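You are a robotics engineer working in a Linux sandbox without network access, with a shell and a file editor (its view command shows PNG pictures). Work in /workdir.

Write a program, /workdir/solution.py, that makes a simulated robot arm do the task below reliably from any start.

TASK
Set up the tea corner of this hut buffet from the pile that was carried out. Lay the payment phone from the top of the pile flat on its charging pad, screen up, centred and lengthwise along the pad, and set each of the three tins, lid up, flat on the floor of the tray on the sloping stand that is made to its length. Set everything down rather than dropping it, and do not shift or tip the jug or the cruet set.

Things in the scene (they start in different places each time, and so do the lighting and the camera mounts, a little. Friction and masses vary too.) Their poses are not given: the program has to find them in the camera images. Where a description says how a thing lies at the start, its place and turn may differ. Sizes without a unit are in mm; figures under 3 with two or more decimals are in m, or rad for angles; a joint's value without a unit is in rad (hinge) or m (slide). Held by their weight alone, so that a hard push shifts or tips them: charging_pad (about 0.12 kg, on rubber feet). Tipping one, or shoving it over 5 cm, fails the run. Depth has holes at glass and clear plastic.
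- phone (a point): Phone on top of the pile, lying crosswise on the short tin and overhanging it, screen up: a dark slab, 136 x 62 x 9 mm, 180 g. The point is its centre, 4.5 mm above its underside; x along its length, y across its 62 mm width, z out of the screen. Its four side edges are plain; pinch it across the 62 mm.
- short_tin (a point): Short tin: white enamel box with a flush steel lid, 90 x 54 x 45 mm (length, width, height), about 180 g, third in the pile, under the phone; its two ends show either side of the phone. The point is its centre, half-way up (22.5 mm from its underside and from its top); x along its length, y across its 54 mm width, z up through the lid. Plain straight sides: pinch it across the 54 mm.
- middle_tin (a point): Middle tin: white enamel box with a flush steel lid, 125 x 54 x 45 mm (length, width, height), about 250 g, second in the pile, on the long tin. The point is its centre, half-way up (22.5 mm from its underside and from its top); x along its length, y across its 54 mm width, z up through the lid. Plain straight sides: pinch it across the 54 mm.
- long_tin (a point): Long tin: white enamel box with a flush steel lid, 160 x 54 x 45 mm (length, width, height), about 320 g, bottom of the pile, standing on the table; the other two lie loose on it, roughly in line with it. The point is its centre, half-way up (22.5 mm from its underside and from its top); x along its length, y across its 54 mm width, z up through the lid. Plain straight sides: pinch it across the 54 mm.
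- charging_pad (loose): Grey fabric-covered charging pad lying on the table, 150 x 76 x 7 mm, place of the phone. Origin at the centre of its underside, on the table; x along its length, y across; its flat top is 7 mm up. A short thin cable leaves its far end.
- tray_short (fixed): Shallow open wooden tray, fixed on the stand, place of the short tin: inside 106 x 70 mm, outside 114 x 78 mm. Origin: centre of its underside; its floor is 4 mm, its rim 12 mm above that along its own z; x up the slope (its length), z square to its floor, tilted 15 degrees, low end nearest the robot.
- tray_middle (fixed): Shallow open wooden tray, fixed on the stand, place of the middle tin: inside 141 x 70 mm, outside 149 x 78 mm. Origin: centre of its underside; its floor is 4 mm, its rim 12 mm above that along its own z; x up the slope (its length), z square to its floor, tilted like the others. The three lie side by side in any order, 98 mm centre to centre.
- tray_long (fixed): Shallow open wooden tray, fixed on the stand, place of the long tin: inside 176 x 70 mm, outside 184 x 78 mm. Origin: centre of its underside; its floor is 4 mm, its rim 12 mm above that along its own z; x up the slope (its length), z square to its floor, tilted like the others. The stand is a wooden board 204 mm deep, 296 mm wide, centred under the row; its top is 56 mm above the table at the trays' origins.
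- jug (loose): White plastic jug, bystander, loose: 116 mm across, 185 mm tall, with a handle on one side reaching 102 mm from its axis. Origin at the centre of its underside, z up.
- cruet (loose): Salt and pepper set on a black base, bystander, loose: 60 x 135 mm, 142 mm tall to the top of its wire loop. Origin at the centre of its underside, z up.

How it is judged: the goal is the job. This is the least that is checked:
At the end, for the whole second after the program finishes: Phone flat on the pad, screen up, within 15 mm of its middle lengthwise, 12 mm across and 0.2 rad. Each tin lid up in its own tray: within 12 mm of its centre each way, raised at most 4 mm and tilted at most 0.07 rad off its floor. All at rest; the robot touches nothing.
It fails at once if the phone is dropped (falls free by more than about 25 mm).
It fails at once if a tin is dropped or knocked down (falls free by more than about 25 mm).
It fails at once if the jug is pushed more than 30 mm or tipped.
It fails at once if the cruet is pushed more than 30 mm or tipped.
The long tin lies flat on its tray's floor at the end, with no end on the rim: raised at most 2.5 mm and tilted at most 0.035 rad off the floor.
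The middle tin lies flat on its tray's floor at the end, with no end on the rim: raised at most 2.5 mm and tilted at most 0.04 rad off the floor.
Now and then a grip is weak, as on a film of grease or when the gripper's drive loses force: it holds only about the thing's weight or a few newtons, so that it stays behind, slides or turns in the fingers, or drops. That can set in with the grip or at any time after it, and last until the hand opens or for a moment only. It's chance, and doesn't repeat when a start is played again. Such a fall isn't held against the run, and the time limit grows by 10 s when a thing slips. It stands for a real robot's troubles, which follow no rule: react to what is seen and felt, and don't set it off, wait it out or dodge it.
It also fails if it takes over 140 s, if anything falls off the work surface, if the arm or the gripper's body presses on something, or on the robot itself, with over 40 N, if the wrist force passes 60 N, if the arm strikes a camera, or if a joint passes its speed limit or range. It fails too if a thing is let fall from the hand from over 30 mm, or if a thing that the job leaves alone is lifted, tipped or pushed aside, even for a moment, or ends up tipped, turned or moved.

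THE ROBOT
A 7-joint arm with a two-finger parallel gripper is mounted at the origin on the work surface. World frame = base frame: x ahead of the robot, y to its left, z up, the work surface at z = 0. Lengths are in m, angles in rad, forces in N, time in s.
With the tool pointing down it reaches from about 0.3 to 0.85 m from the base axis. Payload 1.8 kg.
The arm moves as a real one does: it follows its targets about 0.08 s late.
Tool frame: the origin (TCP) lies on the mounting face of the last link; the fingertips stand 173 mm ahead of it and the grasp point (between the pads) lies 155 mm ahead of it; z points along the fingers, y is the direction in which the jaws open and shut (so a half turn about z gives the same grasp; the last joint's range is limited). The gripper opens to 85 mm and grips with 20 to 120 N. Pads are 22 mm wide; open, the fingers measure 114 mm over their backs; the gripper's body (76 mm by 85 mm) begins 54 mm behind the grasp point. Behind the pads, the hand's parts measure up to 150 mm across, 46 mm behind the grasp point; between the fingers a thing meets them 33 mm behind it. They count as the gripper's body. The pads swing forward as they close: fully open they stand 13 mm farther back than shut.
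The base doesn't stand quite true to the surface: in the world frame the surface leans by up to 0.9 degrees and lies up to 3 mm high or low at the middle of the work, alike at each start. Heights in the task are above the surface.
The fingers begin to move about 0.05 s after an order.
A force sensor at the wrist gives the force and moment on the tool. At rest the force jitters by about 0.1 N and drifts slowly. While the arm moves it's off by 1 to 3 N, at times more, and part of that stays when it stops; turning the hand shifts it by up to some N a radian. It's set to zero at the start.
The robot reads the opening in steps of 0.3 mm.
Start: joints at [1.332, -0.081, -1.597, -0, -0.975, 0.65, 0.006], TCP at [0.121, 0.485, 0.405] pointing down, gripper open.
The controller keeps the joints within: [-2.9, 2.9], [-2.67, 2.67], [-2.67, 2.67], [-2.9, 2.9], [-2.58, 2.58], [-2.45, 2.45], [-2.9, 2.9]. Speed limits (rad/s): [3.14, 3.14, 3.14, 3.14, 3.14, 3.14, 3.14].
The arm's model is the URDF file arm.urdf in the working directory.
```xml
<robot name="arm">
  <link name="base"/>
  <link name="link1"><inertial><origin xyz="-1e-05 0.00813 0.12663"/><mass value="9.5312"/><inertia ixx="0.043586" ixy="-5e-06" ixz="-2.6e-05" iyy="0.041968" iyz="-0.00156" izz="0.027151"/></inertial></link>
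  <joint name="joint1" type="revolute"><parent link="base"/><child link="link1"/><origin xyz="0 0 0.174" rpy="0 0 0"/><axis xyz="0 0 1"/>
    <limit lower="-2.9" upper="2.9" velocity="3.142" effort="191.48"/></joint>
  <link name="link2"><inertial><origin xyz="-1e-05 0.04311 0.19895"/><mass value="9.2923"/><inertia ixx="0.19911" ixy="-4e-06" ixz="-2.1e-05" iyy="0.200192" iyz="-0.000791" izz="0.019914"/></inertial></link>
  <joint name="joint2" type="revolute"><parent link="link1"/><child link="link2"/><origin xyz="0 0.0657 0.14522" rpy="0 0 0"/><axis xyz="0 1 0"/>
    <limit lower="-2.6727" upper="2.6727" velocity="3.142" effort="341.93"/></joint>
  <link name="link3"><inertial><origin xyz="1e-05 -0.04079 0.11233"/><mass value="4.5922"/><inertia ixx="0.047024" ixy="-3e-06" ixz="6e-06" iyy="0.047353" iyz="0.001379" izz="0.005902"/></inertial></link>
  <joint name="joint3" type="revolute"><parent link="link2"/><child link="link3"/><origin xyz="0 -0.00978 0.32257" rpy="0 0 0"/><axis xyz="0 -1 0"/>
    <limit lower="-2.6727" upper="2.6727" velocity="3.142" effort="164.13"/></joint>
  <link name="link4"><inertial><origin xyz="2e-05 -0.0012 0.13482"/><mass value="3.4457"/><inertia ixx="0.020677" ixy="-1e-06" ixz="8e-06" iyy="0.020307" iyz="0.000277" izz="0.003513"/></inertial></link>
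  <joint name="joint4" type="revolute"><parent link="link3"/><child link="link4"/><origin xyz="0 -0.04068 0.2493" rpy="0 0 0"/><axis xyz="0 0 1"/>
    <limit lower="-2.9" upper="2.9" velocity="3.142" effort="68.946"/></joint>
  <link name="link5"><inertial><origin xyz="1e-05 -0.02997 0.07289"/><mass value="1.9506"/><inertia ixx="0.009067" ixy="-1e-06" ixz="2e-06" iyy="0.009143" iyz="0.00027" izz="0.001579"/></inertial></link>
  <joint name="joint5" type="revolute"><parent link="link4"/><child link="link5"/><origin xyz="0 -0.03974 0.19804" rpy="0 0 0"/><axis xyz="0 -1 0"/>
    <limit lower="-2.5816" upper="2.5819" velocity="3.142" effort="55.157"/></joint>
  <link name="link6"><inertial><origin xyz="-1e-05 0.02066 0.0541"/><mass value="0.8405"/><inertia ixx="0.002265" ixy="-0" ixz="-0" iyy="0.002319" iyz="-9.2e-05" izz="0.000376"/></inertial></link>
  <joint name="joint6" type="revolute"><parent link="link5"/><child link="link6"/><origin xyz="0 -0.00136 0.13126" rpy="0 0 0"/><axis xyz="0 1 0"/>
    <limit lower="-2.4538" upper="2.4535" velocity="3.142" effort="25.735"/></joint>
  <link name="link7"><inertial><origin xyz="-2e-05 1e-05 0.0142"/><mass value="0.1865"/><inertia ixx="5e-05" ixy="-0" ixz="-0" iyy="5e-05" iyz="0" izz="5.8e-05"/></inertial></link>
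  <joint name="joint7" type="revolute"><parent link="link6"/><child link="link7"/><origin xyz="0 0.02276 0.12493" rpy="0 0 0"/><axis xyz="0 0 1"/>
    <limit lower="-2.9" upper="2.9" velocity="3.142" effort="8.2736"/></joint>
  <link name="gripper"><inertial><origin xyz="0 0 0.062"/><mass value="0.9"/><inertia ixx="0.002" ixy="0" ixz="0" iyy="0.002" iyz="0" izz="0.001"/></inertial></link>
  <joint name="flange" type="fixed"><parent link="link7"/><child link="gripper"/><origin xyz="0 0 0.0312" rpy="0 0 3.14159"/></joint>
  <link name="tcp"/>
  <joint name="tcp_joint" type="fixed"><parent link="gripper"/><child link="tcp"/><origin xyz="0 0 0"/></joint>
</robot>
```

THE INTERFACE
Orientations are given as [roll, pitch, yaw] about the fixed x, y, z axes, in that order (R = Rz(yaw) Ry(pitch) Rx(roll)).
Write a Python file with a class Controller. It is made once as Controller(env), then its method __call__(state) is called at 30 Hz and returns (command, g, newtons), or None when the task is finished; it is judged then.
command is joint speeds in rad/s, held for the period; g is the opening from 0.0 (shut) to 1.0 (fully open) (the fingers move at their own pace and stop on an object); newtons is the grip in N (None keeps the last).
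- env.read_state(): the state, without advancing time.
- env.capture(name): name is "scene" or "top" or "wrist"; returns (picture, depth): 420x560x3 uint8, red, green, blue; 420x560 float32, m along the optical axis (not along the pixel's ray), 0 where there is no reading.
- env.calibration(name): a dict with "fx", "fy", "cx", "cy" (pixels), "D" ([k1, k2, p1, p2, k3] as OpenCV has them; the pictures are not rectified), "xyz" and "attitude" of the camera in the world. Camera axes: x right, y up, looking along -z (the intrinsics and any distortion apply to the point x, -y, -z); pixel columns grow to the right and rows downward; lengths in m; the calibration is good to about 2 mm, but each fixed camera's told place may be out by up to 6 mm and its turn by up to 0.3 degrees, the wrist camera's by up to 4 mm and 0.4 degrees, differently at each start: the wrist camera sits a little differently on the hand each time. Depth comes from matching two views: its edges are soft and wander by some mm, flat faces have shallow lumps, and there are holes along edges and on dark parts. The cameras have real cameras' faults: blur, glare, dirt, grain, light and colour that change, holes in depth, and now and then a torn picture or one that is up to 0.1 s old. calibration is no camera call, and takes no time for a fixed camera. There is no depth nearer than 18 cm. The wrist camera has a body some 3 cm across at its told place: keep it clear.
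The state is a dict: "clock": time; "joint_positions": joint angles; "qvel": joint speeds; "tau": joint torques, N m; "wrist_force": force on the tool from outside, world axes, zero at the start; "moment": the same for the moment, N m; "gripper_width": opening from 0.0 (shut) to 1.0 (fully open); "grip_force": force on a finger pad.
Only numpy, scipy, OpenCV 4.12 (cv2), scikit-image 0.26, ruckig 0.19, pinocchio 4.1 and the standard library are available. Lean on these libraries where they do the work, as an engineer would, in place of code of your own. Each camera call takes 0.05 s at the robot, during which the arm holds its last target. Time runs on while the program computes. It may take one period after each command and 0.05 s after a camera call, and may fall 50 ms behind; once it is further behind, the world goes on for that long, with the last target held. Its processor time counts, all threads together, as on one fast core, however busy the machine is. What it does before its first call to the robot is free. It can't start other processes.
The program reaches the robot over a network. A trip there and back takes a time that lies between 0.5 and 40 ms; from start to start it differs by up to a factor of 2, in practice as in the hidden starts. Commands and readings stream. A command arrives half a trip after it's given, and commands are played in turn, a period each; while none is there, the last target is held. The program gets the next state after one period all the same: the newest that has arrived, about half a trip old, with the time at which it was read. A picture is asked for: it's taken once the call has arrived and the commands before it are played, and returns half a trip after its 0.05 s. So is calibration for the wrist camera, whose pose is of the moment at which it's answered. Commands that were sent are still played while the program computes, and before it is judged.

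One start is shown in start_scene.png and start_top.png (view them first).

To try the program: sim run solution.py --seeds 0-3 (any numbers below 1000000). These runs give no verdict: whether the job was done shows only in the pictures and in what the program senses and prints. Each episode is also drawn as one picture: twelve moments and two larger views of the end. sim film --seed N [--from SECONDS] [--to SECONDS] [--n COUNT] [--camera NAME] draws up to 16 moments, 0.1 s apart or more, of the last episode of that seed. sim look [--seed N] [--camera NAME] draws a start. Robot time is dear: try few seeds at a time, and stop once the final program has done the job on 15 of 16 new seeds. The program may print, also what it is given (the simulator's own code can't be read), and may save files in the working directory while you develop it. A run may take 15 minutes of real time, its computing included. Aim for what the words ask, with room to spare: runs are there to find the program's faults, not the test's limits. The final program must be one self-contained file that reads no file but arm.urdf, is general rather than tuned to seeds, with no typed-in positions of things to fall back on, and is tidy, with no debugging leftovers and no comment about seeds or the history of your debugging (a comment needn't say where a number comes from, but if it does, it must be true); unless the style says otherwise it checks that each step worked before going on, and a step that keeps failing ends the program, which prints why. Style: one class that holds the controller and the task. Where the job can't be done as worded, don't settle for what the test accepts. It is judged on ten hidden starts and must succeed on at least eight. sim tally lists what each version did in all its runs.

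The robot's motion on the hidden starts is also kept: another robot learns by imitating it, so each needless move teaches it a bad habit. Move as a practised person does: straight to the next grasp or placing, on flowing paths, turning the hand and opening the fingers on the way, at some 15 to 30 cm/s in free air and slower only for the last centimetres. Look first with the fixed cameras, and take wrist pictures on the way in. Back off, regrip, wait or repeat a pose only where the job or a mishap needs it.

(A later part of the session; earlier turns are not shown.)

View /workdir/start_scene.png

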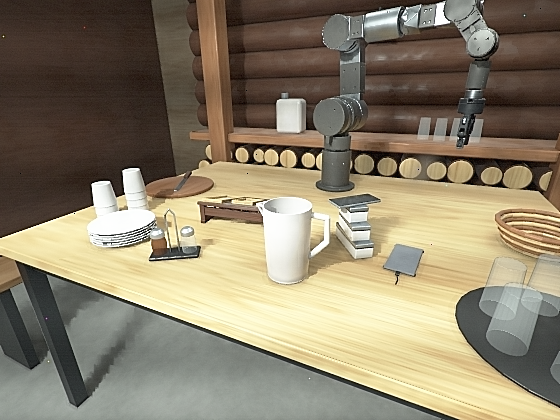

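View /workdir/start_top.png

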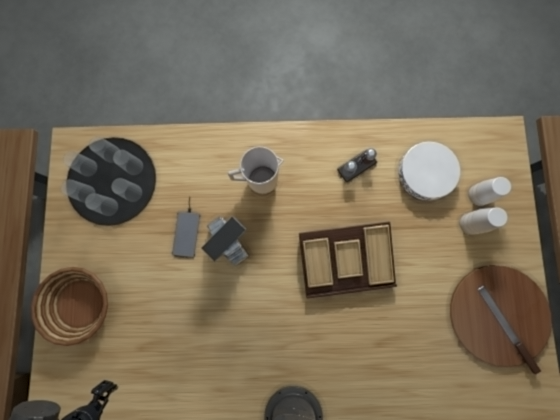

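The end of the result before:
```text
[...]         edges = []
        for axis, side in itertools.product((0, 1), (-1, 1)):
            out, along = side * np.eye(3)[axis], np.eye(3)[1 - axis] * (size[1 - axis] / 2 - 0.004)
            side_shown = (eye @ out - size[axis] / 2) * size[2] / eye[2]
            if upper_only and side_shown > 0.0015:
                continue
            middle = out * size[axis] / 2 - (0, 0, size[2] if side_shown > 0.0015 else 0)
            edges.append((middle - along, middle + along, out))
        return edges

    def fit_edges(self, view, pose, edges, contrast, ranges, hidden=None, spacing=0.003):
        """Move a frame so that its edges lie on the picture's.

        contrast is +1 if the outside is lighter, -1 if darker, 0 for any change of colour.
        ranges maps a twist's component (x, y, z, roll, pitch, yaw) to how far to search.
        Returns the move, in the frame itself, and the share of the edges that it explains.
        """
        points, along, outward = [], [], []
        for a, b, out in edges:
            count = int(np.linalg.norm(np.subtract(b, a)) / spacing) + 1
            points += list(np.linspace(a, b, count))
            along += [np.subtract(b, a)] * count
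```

```bash
cd /workdir && wc -l solution.py && sed -n 1,600p solution.py
```

```bash
cd /workdir && sed -n 601,1200p solution.py; cat clr.py; cat ed.py
```

```text
1190 solution.py
"""Set up the tea corner: the phone onto its pad, each tin into its tray.

The top camera gives the layout. A wrist picture on the way in to each grasp and each
placing corrects it, and things are set down by touch. The task is a generator that
yields once per control period; the hand's path is a sum of overlapping smooth strokes.

A thing's frame is at the centre of its upper face, x along its length, z up. A hand
pose is (x, y, z of the grasp point, tilt about x, tilt about y, yaw).
"""
import itertools
from types import SimpleNamespace as Record

import cv2
import numpy as np
import pinocchio as pin
import ruckig
from scipy.spatial.transform import Rotation

DT = 1 / 30
UP = np.array([0.0, 0.0, 1.0])
START_JOINTS = np.array([1.332, -0.081, -1.597, 0.0, -0.975, 0.65, 0.006])
JOINT_RANGE = np.array([2.9, 2.67, 2.67, 2.9, 2.58, 2.45, 2.9]) - 0.05
JOINT_SPEED = 2.2
GRASP_POINT = 0.155
FULL_OPENING = 0.085
LAG = 0.125                 # from a command to its reading: servo and network

# name: size, how far the fingertips reach below the upper face, grip
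THINGS = {
    "phone": ((0.136, 0.062, 0.009), 0.0075, 50),
    "short tin": ((0.090, 0.054, 0.045), 0.029, 60),
    "middle tin": ((0.125, 0.054, 0.045), 0.029, 60),
    "long tin": ((0.160, 0.054, 0.045), 0.029, 60),
}
PAD_SIZE = (0.150, 0.076, 0.007)
BOARD_SIZE = (0.204, 0.296)
BOARD_HEIGHT = 0.056
SLOPE = np.radians(15)
TRAY_EXTRA = 0.024          # a tray's outside over its tin's size
TRAY_PITCH, TRAY_FLOOR, TRAY_RIM, TRAY_WALL = 0.098, 0.004, 0.012, 0.004

CRUISE, CLIMB, APPROACH, CAUTIOUS, CREEP = 0.26, 0.18, 0.14, 0.05, 0.018     # speeds
PICK_VIEW, PLACE_VIEW, FINAL_VIEW, SEARCH_VIEW = 0.085, 0.055, 0.155, 0.27  # heights for pictures
TOUCH = 3.0                 # the force that counts as contact
BEVEL = (0.002, 0.001, 0.002)   # by which rounded edges shrink a thing's outline
TRIES = 4
CORNER = 0.016              # how far inside a corner a tin is gripped to be turned
TURNING_GRIP = 110

WORK_CENTRE, WORK_HALF = (0.55, 0.0), (0.3, 0.6)
CELL, MAP_ORIGIN, MAP_SHAPE = 0.005, np.array([-0.1, -0.9]), (240, 360)


class Controller:
    def __init__(self, env):
        cv2.setNumThreads(1)
        self.env = env
        self.model = pin.buildModelFromUrdf("arm.urdf")
        self.data = self.model.createData()
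        self.tcp = self.model.getFrameId("tcp")
        self.q = START_JOINTS.copy()
        self.target = self.hand_pose(self.hand_frame(self.q) @ self.frame(rpy=(np.pi, 0, 0)))
        self.steps = np.zeros((0, 6))
        self.opening, self.grip = FULL_OPENING, None
        # shape: as made. size: as it lies now. lid: the lid's direction in the thing's frame.
        # lost: it has to be looked for. fell: it may lie any way up. strayed: it has been looked for.
        self.things = [Record(name=name, shape=np.array(shape), size=np.array(shape), lid=UP, bite=bite, grip=grip,
                              pose=None, lost=False, fell=False, strayed=False, jammed=False)
                       for name, (shape, bite, grip) in THINGS.items()]
        self.held, self.held_width, self.faltered = None, 0.0, False
        self.lagging = False
        self.cameras, self.mount = {}, None
        self.table = self.pad = self.stand = self.fixed_heights = self.first_view = None
        self.top_error, self.registered, self.screen_seen = np.eye(4), False, False
        self.state = None
        self.task = self.run()

    def __call__(self, state):
        self.state = state
        if self.held is not None and state["grip_force"] < 0.75 * self.grip:
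            self.faltered = True
        try:
            next(self.task)
        except StopIteration:
            return None
        except RuntimeError as reason:
            print(f"Stopped: {reason}")
            return None
        if len(self.steps) and not self.lagging:
            self.target, self.steps = self.target + self.steps[0], self.steps[1:]
        return self.joint_speeds(), self.opening / FULL_OPENING, self.grip

    # ---------------------------------------------------------------- the task

    def run(self):
        self.calibrate_wrist()
        self.survey()
        for thing in self.things:
            yield from self.put_away(thing)
        for _ in range(TRIES):
            moved = False
            for thing in (yield from self.inspect()):
                yield from self.find_again(thing)
                moved |= not self.in_place(thing)
                yield from self.put_away(thing)
            if not moved:
                if self.things[0].strayed and not self.screen_seen:
                    raise RuntimeError("the tins are in their trays, but the phone on its pad shows no dark "
                                       "screen: it may have landed screen down, and this program cannot turn it")
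                print("Done: the phone is on its pad and the tins are in their trays")
                return
        raise RuntimeError("things do not stay in their places")

    def put_away(self, thing):
        for _ in range(3 * TRIES):
            if thing.lost:
                yield from self.find_again(thing)
            if self.in_place(thing):
                return
            if thing.jammed:
                yield from self.drag_clear(thing)
            elif thing.lid @ UP < 0.5:
                yield from self.turn_over(thing)
            elif (yield from self.pick(thing)) and (yield from self.place(thing)):
                return
        raise RuntimeError(f"the {thing.name} could not be put in its place")

    def pick(self, thing):
        """Look at a thing on the way in and grip it. False if that failed."""
        offsets = np.linspace(-0.25, 0.25, 5) * thing.size[0] if thing.strayed else [0.0]
        grasp, index = self.choose_grasp(thing, [self.grasp_frame(thing, offset) for offset in offsets],
                                         200 * np.abs(offsets))
        if thing.jammed:
            return False
        view = yield from self.look_from(self.backed_off(grasp, PICK_VIEW))
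        found = self.locate(view, thing.size, thing.pose)
        if found is None:
            yield from self.finish()
            view = self.capture("wrist")
            found = self.locate(view, thing.size, thing.pose)
        if found is None:
            print(f"The {thing.name} is not where it was expected")
            thing.lost = thing.fell = True
            return False
        if not self.registered:
            self.register(found[:3, 3] - thing.pose[:3, 3])
        if not thing.strayed:
            self.predict_pile(view, thing, found)
        thing.pose = found
        grasp = self.hand_pose(self.grasp_frame(thing, offsets[index]), grasp[5])
        return (yield from self.take(thing, grasp, thing.grip))

    def take(self, thing, grasp, grip):
        """Go in, close the fingers, and check by their opening and force that the thing is held."""
        hemmed_in = thing.strayed and self.overlap(grasp[None], self.hand_points(FULL_OPENING),
                                                   self.height_map(thing, 0.02))[0] > 0
        self.opening, self.grip = thing.size[1] + 0.018 if hemmed_in else FULL_OPENING, grip
        touched = yield from self.descend(grasp, 0.0, CAUTIOUS if hemmed_in else APPROACH, thing)
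        if touched and self.height_over(grasp) > 0.4 * thing.bite:
            print(f"The hand met something on its way to the {thing.name}")
            thing.lost, thing.jammed = True, hemmed_in
            return False
        self.opening = 0.0
        for _ in range(20):
            yield
            if self.state["grip_force"] > 0.6 * grip:
                break
        fits = -0.006 < self.width() - thing.size[1] < 0.003
        if not fits or self.state["grip_force"] < 0.6 * grip:
            print(f"The grip on the {thing.name} is {'weak' if fits else 'wrong'}")
            thing.lost = not fits
            yield from self.open_clear_of(thing)
            return False
        hand = self.hand_frame()
        if hand[:3, 0] @ thing.pose[:3, 0] < 0:
            self.reframe(thing, self.frame(rpy=(0, 0, np.pi)))
        seat = np.linalg.inv(hand) @ thing.pose
        thing.in_hand = self.frame((seat[0, 3], 0, seat[2, 3]), (np.pi, np.arctan2(-seat[0, 2], -seat[2, 2]), 0))
        self.held, self.held_width, self.faltered = thing, self.width(), False
        return True

    def place(self, thing):
        """Carry the held thing to its place and set it down. False if it needs more work."""
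        shifted = False
        for _ in range(TRIES):
            goal = self.choose_placing(thing)
            view = yield from self.look_from(self.backed_off(goal, PLACE_VIEW))
            if view is not None:
                seat = self.new_seat(view, thing)
                if seat is not None:
                    yield from self.finish()
                    view = self.capture("wrist")
                    seat = self.new_seat(view, thing)
                if seat is not None:
                    print(f"The {thing.name} has shifted in the fingers")
                    thing.in_hand, shifted = seat, True
                self.refine_site(view, thing.site, 0.03)
                goal = self.placing_pose(thing, goal[5])
                touched = yield from self.descend(goal, 0.012, CAUTIOUS if shifted or self.faltered else APPROACH)
            if self.slipped():
                yield from self.lose()
                return False
            early = self.height_over(goal)
            if early < 0.022:
                thing.lost = shifted or not touched or abs(early) > (0.006 if thing.site is self.pad else 0.004)
                thing.fell = not touched
                yield from self.release()
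                return not thing.lost
            print(f"The {thing.name} touched too high to be let go")
            shifted = True
        raise RuntimeError(f"the place of the {thing.name} is blocked")

    def release(self):
        thing, self.held = self.held, None
        thing.pose = self.hand_frame() @ thing.in_hand
        yield from self.open_clear_of(thing)

    def open_clear_of(self, thing):
        self.opening = thing.size[1] + 0.016
        for _ in range(45):
            yield
            if self.width() > thing.size[1] + 0.006:
                return
        raise RuntimeError("the fingers do not open")

    # ---------------------------------------------------------------- mishaps

    def lose(self):
        """The fingers have closed on nothing: the thing has stayed behind, or it has fallen."""
        thing, self.held = self.held, None
        last = self.hand_frame() @ thing.in_hand
        stayed = np.linalg.norm((last - thing.pose)[:3, 3]) < 0.07 and thing.pose[2, 2] > 0.5
        print(f"The {thing.name} {'stayed behind' if stayed else 'fell from the fingers'}")
        if not stayed:
            thing.pose, thing.lost, thing.fell = last, True, True
        self.opening = FULL_OPENING
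        self.brake()
        while len(self.steps):
            yield

    def find_again(self, thing):
        """Rise and look for a thing: from above where it was, then round about."""
        origin = thing.pose[:2, 3]
        for offset in ((0, 0), (-0.14, 0), (0, -0.2), (0.08, 0), (0, 0.2), (0, 0)):
            spot = origin + offset
            spot *= np.clip(np.linalg.norm(spot), 0.33, 0.75) / np.linalg.norm(spot)
            bearing = np.arctan2(spot[1], spot[0])
            yaw = np.clip(self.target[5], bearing - 2, bearing + 2)
            view = yield from self.pause_at(np.r_[spot, SEARCH_VIEW, 0, 0, yaw])
            self.refine_site(view, thing.site, 0.2)
            if self.search(view, thing) and (yield from self.identify(thing)):
                thing.lost = thing.fell = False
                return
        raise RuntimeError(f"the {thing.name} cannot be found")

    def identify(self, thing):
        """A fallen tin may lie any way up: look from beyond its end until two views agree."""
        if thing is self.things[0] or not thing.fell and (thing.size == thing.shape).all() and thing.lid @ UP > 0.5:
            return True
        heights, points = self.height_map(thing, 0.02), self.hand_points(FULL_OPENING)
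        for _ in range(TRIES):
            size = thing.size
            ends = [frame @ self.frame((size[0] / 2, 0, 0.13)) for frame in self.half_turns(thing.pose)]
            poses = [self.hand_pose(end, self.target[5], 2 * np.pi) for end in ends]
            view = yield from self.pause_at(min(poses, key=lambda pose: self.cost(pose, points, heights)))
            if not self.search(view, thing):
                return False
            if (thing.size == size).all():
                thing.lid = self.lid_direction(view, thing)
                return True
        return False

    def turn_over(self, tin):
        """Grip a tin slantwise at a corner, turn that corner's end uppermost, and set it on the table."""
        on_end = tin.size[2] == tin.shape[0]
        print(f"The {tin.name} {'stands on its end' if on_end else 'is not lid up'}; turning it")
        if on_end:
            self.reframe(tin, self.frame(rpy=(0, 0, np.arctan2(tin.lid[1], tin.lid[0]))))
        corner = self.frame((tin.size[0] / 2 - CORNER, 0, -CORNER), (0, np.pi / 4, 0))
        grasp, _ = self.choose_grasp(tin, [frame @ corner for frame in self.half_turns(tin.pose)], (0, 100 * on_end))
        if tin.jammed:
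            return
        yield from self.travel(self.backed_off(grasp, 0.07))
        if not (yield from self.take(tin, grasp, TURNING_GRIP)):
            return
        side = -np.sign(self.hand_frame()[:3, 2] @ tin.pose[:3, 0])
        to_end = self.frame((side * tin.size[0] / 2, 0, -tin.size[2] / 2), (0, side * np.pi / 2, 0))
        self.reframe(tin, to_end)
        tin.in_hand = tin.in_hand @ to_end
        goal = self.choose_rest(tin)
        if (yield from self.travel(self.backed_off(goal, 0.04))):
            yield from self.descend(goal, 0.012, CAUTIOUS)
        if self.slipped():
            yield from self.lose()
            return
        if self.height_over(goal) > 0.03:
            raise RuntimeError(f"the {tin.name} cannot be set down to be turned")
        tin.lost = tin.fell = self.faltered or abs(self.height_over(goal)) > 0.009
        yield from self.release()
        tin.pose = self.levelled(tin.pose, self.table[:3, 2])

    def drag_clear(self, thing):
        """Press shut fingers on a thing that leaves them no room, and slide it to where there is some."""
        print(f"There is no room to grip the {thing.name}; sliding it clear")
        heights = self.height_map(thing, 0.0)
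        press = self.hand_pose(thing.pose @ self.frame((0, 0, self.fingertips(0.0))), self.target[5])
        angles = np.arange(8) * np.pi / 4
        ways = np.c_[np.cos(angles), np.sin(angles)] @ thing.pose[:3, :2].T
        room = self.apply(thing.pose, self.underside(thing.size + (0.06, 0.08, 0)))
        clutter = heights[tuple(self.cells(room + 0.05 * ways[:, None]).T)] - room[:, 2:]
< truncated lines 312-314 >
...      self.opening = 0.0
        for _ in range(24):
            yield
        rest_force = self.force()
        if (yield from self.descend(press, 0.008, CAUTIOUS)):
            for speed in np.r_[np.zeros(8), 0.06 * np.sin(np.linspace(0, np.pi, 40))]:
                if (rest_force - self.force()) @ way > 15:
                    break
                pressing = self.backed_off(press, 2e-5 * (self.push(rest_force) - 10)) - press
                self.steps = self.overlaid(self.steps, (pressing + np.r_[way * speed * DT, 0, 0, 0])[None])
                yield
        thing.lost, thing.jammed = True, False

    def reframe(self, thing, change):
        """Describe a thing from another of its faces or ends."""
        turn = np.rint(change[:3, :3].T)
        thing.pose, thing.lid, thing.size = thing.pose @ change, turn @ thing.lid, np.abs(turn) @ thing.size

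    # ---------------------------------------------------------------- checking the result

    def inspect(self):
        """Withdraw to where all is seen, and return the things that do not look in place."""
        frame = self.stand.pose @ self.frame((0, 0, TRAY_FLOOR + self.things[-1].size[2] + FINAL_VIEW))
        yield from self.travel(self.hand_pose(frame))
        yield from self.finish()
        phone, *tins = self.things
        doubtful = self.things
        for _ in range(2):
            view = self.capture("wrist")
            self.refine_site(view, self.stand, 0.2)
            doubtful = [thing for thing in doubtful
                        if not (self.phone_on_pad() if thing is phone else self.tin_in_tray(view, thing))]
            if not doubtful:
                break
        return doubtful

    def tin_in_tray(self, view, tin):
        found = self.locate(view, tin.size, self.slot(tin), reach=0.015, turn=0.15)
        if found is not None:
            tin.pose = found
        return found is not None and self.in_place(tin)

    def phone_on_pad(self):
        """Whether the top camera shows a dark slab where it first showed the middle of the bare pad."""
        phone = self.things[0]
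        slot = np.linalg.inv(self.top_error) @ self.slot(phone)
        template = self.template(phone.size, 0.002, 0.005)
        half = len(template) // 2 * 0.002 + 0.02
        before, after = (self.flatten(view, slot, (half, half), 0.002)[0][..., 2] + 8
                         for view in (self.first_view, self.capture("top")))
        score, offset = self.match(np.log(before / after), template, np.arange(-0.3, 0.31, 0.05), 0.002, inner=True)
        self.screen_seen = score > 0.07
        if self.screen_seen:
            phone.pose = self.slot(phone) @ offset
        return self.screen_seen and self.in_place(phone)

    def in_place(self, thing):
        """Whether the thing, as last seen, lies flat in the middle of its place."""
        offset = np.linalg.inv(self.slot(thing)) @ thing.pose
        room = (0.0105, 0.0105, 0.003) if thing.site is self.stand else (0.009, 0.007, 0.004)
        flat = thing.lid @ UP > 0.5 and offset[2, 2] > np.cos(0.035)
        return flat and (np.abs(offset[:3, 3]) < room).all() and abs(offset[1, 0]) < 0.13

    # ---------------------------------------------------------------- choosing poses

    def grasp_frame(self, thing, offset):
        """Where the grasp point goes, for a grip at an offset along the thing's length."""
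        return thing.pose @ self.frame((offset, 0, self.fingertips(thing.size[1]) - thing.bite))

    def slot(self, thing):
        """The thing's frame when it lies in its place."""
        return thing.site.pose @ self.frame((0, thing.slot, thing.site.floor + thing.shape[2]))

    def holding_pose(self, thing, pose, near_yaw):
        """The hand pose that brings the held thing to a pose."""
        frame = pose @ np.linalg.inv(thing.in_hand) @ self.frame(rpy=(np.pi, 0, 0))
        return self.hand_pose(frame, near_yaw, 2 * np.pi)

    def placing_pose(self, thing, near_yaw):
        options = [self.holding_pose(thing, pose, near_yaw) for pose in self.half_turns(self.slot(thing))]
        return min(options, key=lambda pose: abs(pose[5] - near_yaw))

    def choose_grasp(self, thing, frames, penalties):
        """The best hand pose for any of the frames, and which frame. Notes if none has room."""
        heights = self.height_map(thing, 0.005 if thing.strayed else 0.01)
        points = self.hand_points(thing.size[1] + 0.018, fingers=thing.strayed)
        onward = self.hand_pose(self.slot(thing))[5]
        options = [(self.hand_pose(frame, self.target[5] + turn), index)
                   for index, frame in enumerate(frames) for turn in (-np.pi, 0, np.pi)]
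        costs = [self.cost(pose, points, heights, onward) + penalties[index] for pose, index in options]
        grasp, index = options[np.argmin(costs)]
        on_table = self.apply(np.linalg.inv(self.table), thing.pose[:3, 3])[2] < thing.size[2] + 0.01
        thing.jammed = thing.strayed and on_table and self.overlap(grasp[None], points, heights)[0] > 0.012
        return grasp, index

    def choose_placing(self, thing):
        heights, points = self.height_map(thing, 0.01), self.hand_points(FULL_OPENING, fingers=False)
        onward = self.hand_pose(self.slot(thing))[5]
        options = [self.placing_pose(thing, self.target[5] + turn) for turn in (-np.pi, 0, np.pi)]
        return min(options, key=lambda pose: self.cost(pose, points, heights, onward))

    def choose_rest(self, thing):
        """The hand pose that sets the held thing on the nearest roomy part of the table."""
        heights = self.height_map(thing, 0.0)
        spots = np.indices(MAP_SHAPE).transpose(1, 2, 0) * CELL + MAP_ORIGIN
        room = CELL * cv2.distanceTransform((heights < self.table[2, 3] + 0.018).astype(np.uint8), cv2.DIST_L2, 3)
        room = np.minimum(room, np.linalg.norm(spots - self.pad.pose[:2, 3], axis=2) - PAD_SIZE[0] / 2)
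        radius = np.linalg.norm(spots, axis=2)
        reachable = (np.abs(radius - 0.52) < 0.1) & (spots[..., 0] > 0.28)
        merit = 10 * np.minimum(room, 0.13) - np.linalg.norm(spots - self.target[:2], axis=2) - 10 * ~reachable
        spot = spots.reshape(-1, 2)[np.argmax(merit)] - self.table[:2, 3]
        heights, points = self.height_map(thing, 0.02), self.hand_points(FULL_OPENING, fingers=False)
        options = []
        for yaw in np.arange(12) * np.pi / 6:
            rest = self.table @ self.frame((*spot, thing.size[2]), (0, 0, yaw))
            pose = self.holding_pose(thing, rest, self.target[5])
            # The next grip leans towards the lid, and a lean towards the base folds the elbow.
            inward = max(0.0, -(rest[:2, :3] @ thing.lid) @ rest[:2, 3])
            options.append((self.cost(pose, points, heights) + 30 * inward, pose))
        return min(options, key=lambda option: option[0])[1]

    def cost(self, pose, points, heights, onward_yaw=None):
        """The joints' way to a pose and the turn after it; far more for a collision or a joint's limit."""
        q, way = self.q, 0.0
        for share in np.linspace(0.2, 1, 5):
            last, q = q, self.solve(self.target + share * (pose - self.target), q)
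            way += np.linalg.norm(q - last)
        if onward_yaw is not None:
            way += 1.1 * abs(pose[5] - onward_yaw)
        beyond = np.maximum(np.abs(q) + 0.3 - JOINT_RANGE, 0).sum()
        return way + 1000 * beyond + 1000 * max(0.0, self.overlap(pose[None], points, heights)[0])

    # ---------------------------------------------------------------- moving

    def travel(self, goal):
        """Queue a rise, a traverse and a descent that overlap as far as the obstacles allow.

        Returns just before the path's end. False if the held thing was lost on the way.
        """
        start = self.planned_end()
        heights = self.height_map(self.held, 0.015) + (0.022 if self.held else 0.015)
        points = self.hand_points(FULL_OPENING)
        if self.held is not None:
            faces = [self.underside(self.held.size * (1, 1, level)) for level in (0, 0.5, 1)]
            points = np.vstack([points, self.apply(self.held.in_hand, np.vstack(faces))])
        share = np.linspace(0, 1, 41)
        lacking = self.overlap(start + share[:, None] * (goal - start), points, heights)
        rises = np.arange(0.0, 0.3, 0.01) + (0.03 if self.held is not None else 0.0)
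        drops = np.arange(0.01, 0.3, 0.01)
        first, last = (-self.hand_rotation(pose)[2, 2] for pose in (start, goal))
        room = first * rises[:, None, None] * (1 - share) + last * drops[None, :, None] * share
        cost = np.hypot(rises[:, None], drops) + 100 * np.maximum(lacking - room, 0).max(axis=2)
        i, j = np.unravel_index(np.argmin(cost), cost.shape)
        high_start, high_goal = self.backed_off(start, rises[i]), self.backed_off(goal, drops[j])
        rise = self.stroke(high_start - start, CLIMB)
        traverse = self.stroke(high_goal - high_start, CRUISE)
        descent = self.stroke(goal - high_goal, CLIMB)

        def clear(steps, origin):
            path = origin + np.cumsum(steps, axis=0)
            return self.overlap(path[::2], points, heights) < 0.002

        risen = np.cumsum(np.linalg.norm(rise[:, :3], axis=1))
        delay = int(np.searchsorted(risen, 0.008))
        while delay < len(rise) and not clear(self.overlaid(rise, traverse, delay), start)[delay // 2 + 2:].all():
            delay += 2
        lead = max(len(descent) - 3, 0)
        while lead > 0 and not clear(self.overlaid(traverse, descent, max(len(traverse) - lead, 0)), high_start).all():
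            lead -= 2
        delay += len(self.steps)
        self.steps = self.overlaid(self.steps, rise, len(self.steps))
        self.steps = self.overlaid(self.steps, traverse, delay)
        self.steps = self.overlaid(self.steps, descent, delay + max(len(traverse) - lead, 0))
        opens_at = len(self.steps) - delay - 3
        while len(self.steps) > 3:
            yield
            if self.slipped():
                return False
            if self.held is None and len(self.steps) <= max(opens_at, 3):
                self.opening = FULL_OPENING
        return True

    def pause_at(self, pose):
        """Travel to a pose and take a wrist picture at rest."""
        yield from self.travel(pose)
        yield from self.finish()
        return self.capture("wrist")

    def look_from(self, pose):
        """Travel to a pose and take a wrist picture while drifting slowly on through it."""
        if not (yield from self.travel(pose)):
            return None
        drift = self.backed_off(pose, -0.008) - pose
        self.steps = self.overlaid(self.steps, self.stroke(drift, 0.022))
        for _ in range(6):
            yield
        return None if self.slipped() else self.capture("wrist")

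    def descend(self, goal, beyond, top_speed, closing_on=None):
        """Go in along the fingers, ever slower, until something is touched or `beyond` the goal.

        The sideways part of the way is made first, and the fingers start to close on a thing
        that is to be gripped just before the end. Returns whether something was touched.
        """
        axis = self.backed_off(goal, -1.0) - goal
        speed = self.steps[0] @ axis / DT if len(self.steps) else 0.0
        change = goal - self.target
        self.steps = self.stroke(change - axis * (axis @ change), APPROACH)
        rest_force = self.force()
        straight = 0.015 + (closing_on.bite if closing_on else 0.0)
        deep_grip = closing_on is not None and closing_on.bite > 0.02   # its height need not be exact
        while self.height_over(goal) + beyond > speed * LAG and not self.slipped():
            if self.push(rest_force) > TOUCH + 40 * max(speed - CREEP, 0):
                self.yield_to_contact()
                return True
            ahead = (goal - self.planned_end()) @ axis
            if ahead < -beyond - 0.004:
                break
            wanted = np.clip((8.0 if deep_grip else 4.0) * ahead, CREEP, top_speed)
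            if len(self.steps):
                wanted = min(wanted, max(ahead - straight, 0) / (len(self.steps) * DT))
            speed = min(wanted, speed + 0.7 * DT)
            self.steps = self.overlaid(self.steps, axis[None] * speed * DT)
            if closing_on and ahead < (0.005 if deep_grip else 0.002):
                self.opening = 0.0
            yield
        return False

    def yield_to_contact(self):
        """Drop the rest of the path and take back what the target has run ahead."""
        ahead = max(self.height_over(self.target), 0.0)
        back = self.backed_off(self.target, 0.8 * ahead) - self.target
        self.steps = np.tile(back / 2, (2, 1))

    def brake(self):
        if len(self.steps):
            self.steps = np.linspace(1, 0, 8)[1:, None] * self.steps[0]

    def finish(self):
        while len(self.steps):
            yield
        for _ in range(4):
            yield

    def planned_end(self):
        return self.target + self.steps.sum(axis=0)

    @staticmethod
    def stroke(change, speed):
        """The per-period steps of a jerk-limited straight move from rest to rest."""
        length = max(np.linalg.norm(change[:3]), 0.2 * np.linalg.norm(change[3:]))
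        if length < 1e-5:
            return np.zeros((0, 6))
        request, path = ruckig.InputParameter(1), ruckig.Trajectory(1)
        request.target_position, request.max_velocity = [length], [speed]
        request.max_acceleration, request.max_jerk = [0.8], [6.0]
        ruckig.Ruckig(1).calculate(request, path)
        times = np.minimum(np.arange(0, path.duration + DT, DT), path.duration)
        return np.diff([path.at_time(t)[0][0] / length for t in times])[:, None] * change

    @staticmethod
    def overlaid(steps, more, delay=0):
        total = np.zeros((max(len(steps), delay + len(more)), 6))
        total[:len(steps)] = steps
        total[delay:delay + len(more)] += more
        return total

    def solve(self, pose, q):
        """The joint angles for a hand pose that are nearest to q."""
        rotation = self.hand_rotation(pose)
        for _ in range(2):
            now = self.hand_frame(q)
            turn = pin.log3(rotation @ now[:3, :3].T)
            shift = pose[:3] - now[:3, 3] - GRASP_POINT * (rotation[:, 2] - now[:3, 2])
            jacobian = pin.computeFrameJacobian(self.model, self.data, q, self.tcp, pin.LOCAL_WORLD_ALIGNED)
            q = q + jacobian.T @ np.linalg.solve(jacobian @ jacobian.T + 1e-4 * np.eye(6), np.r_[shift, turn])
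        return q

    def joint_speeds(self):
        """Speeds that bring the joint target to the hand's target; the path waits if they cannot."""
        q = self.solve(self.target, self.q)
        speeds = (np.clip(q, -JOINT_RANGE, JOINT_RANGE) - self.q) / DT
        excess = np.abs(speeds).max() / JOINT_SPEED
        self.lagging = excess > 1.5
        speeds /= max(1.0, excess)
        self.q = self.q + speeds * DT
        return speeds
```

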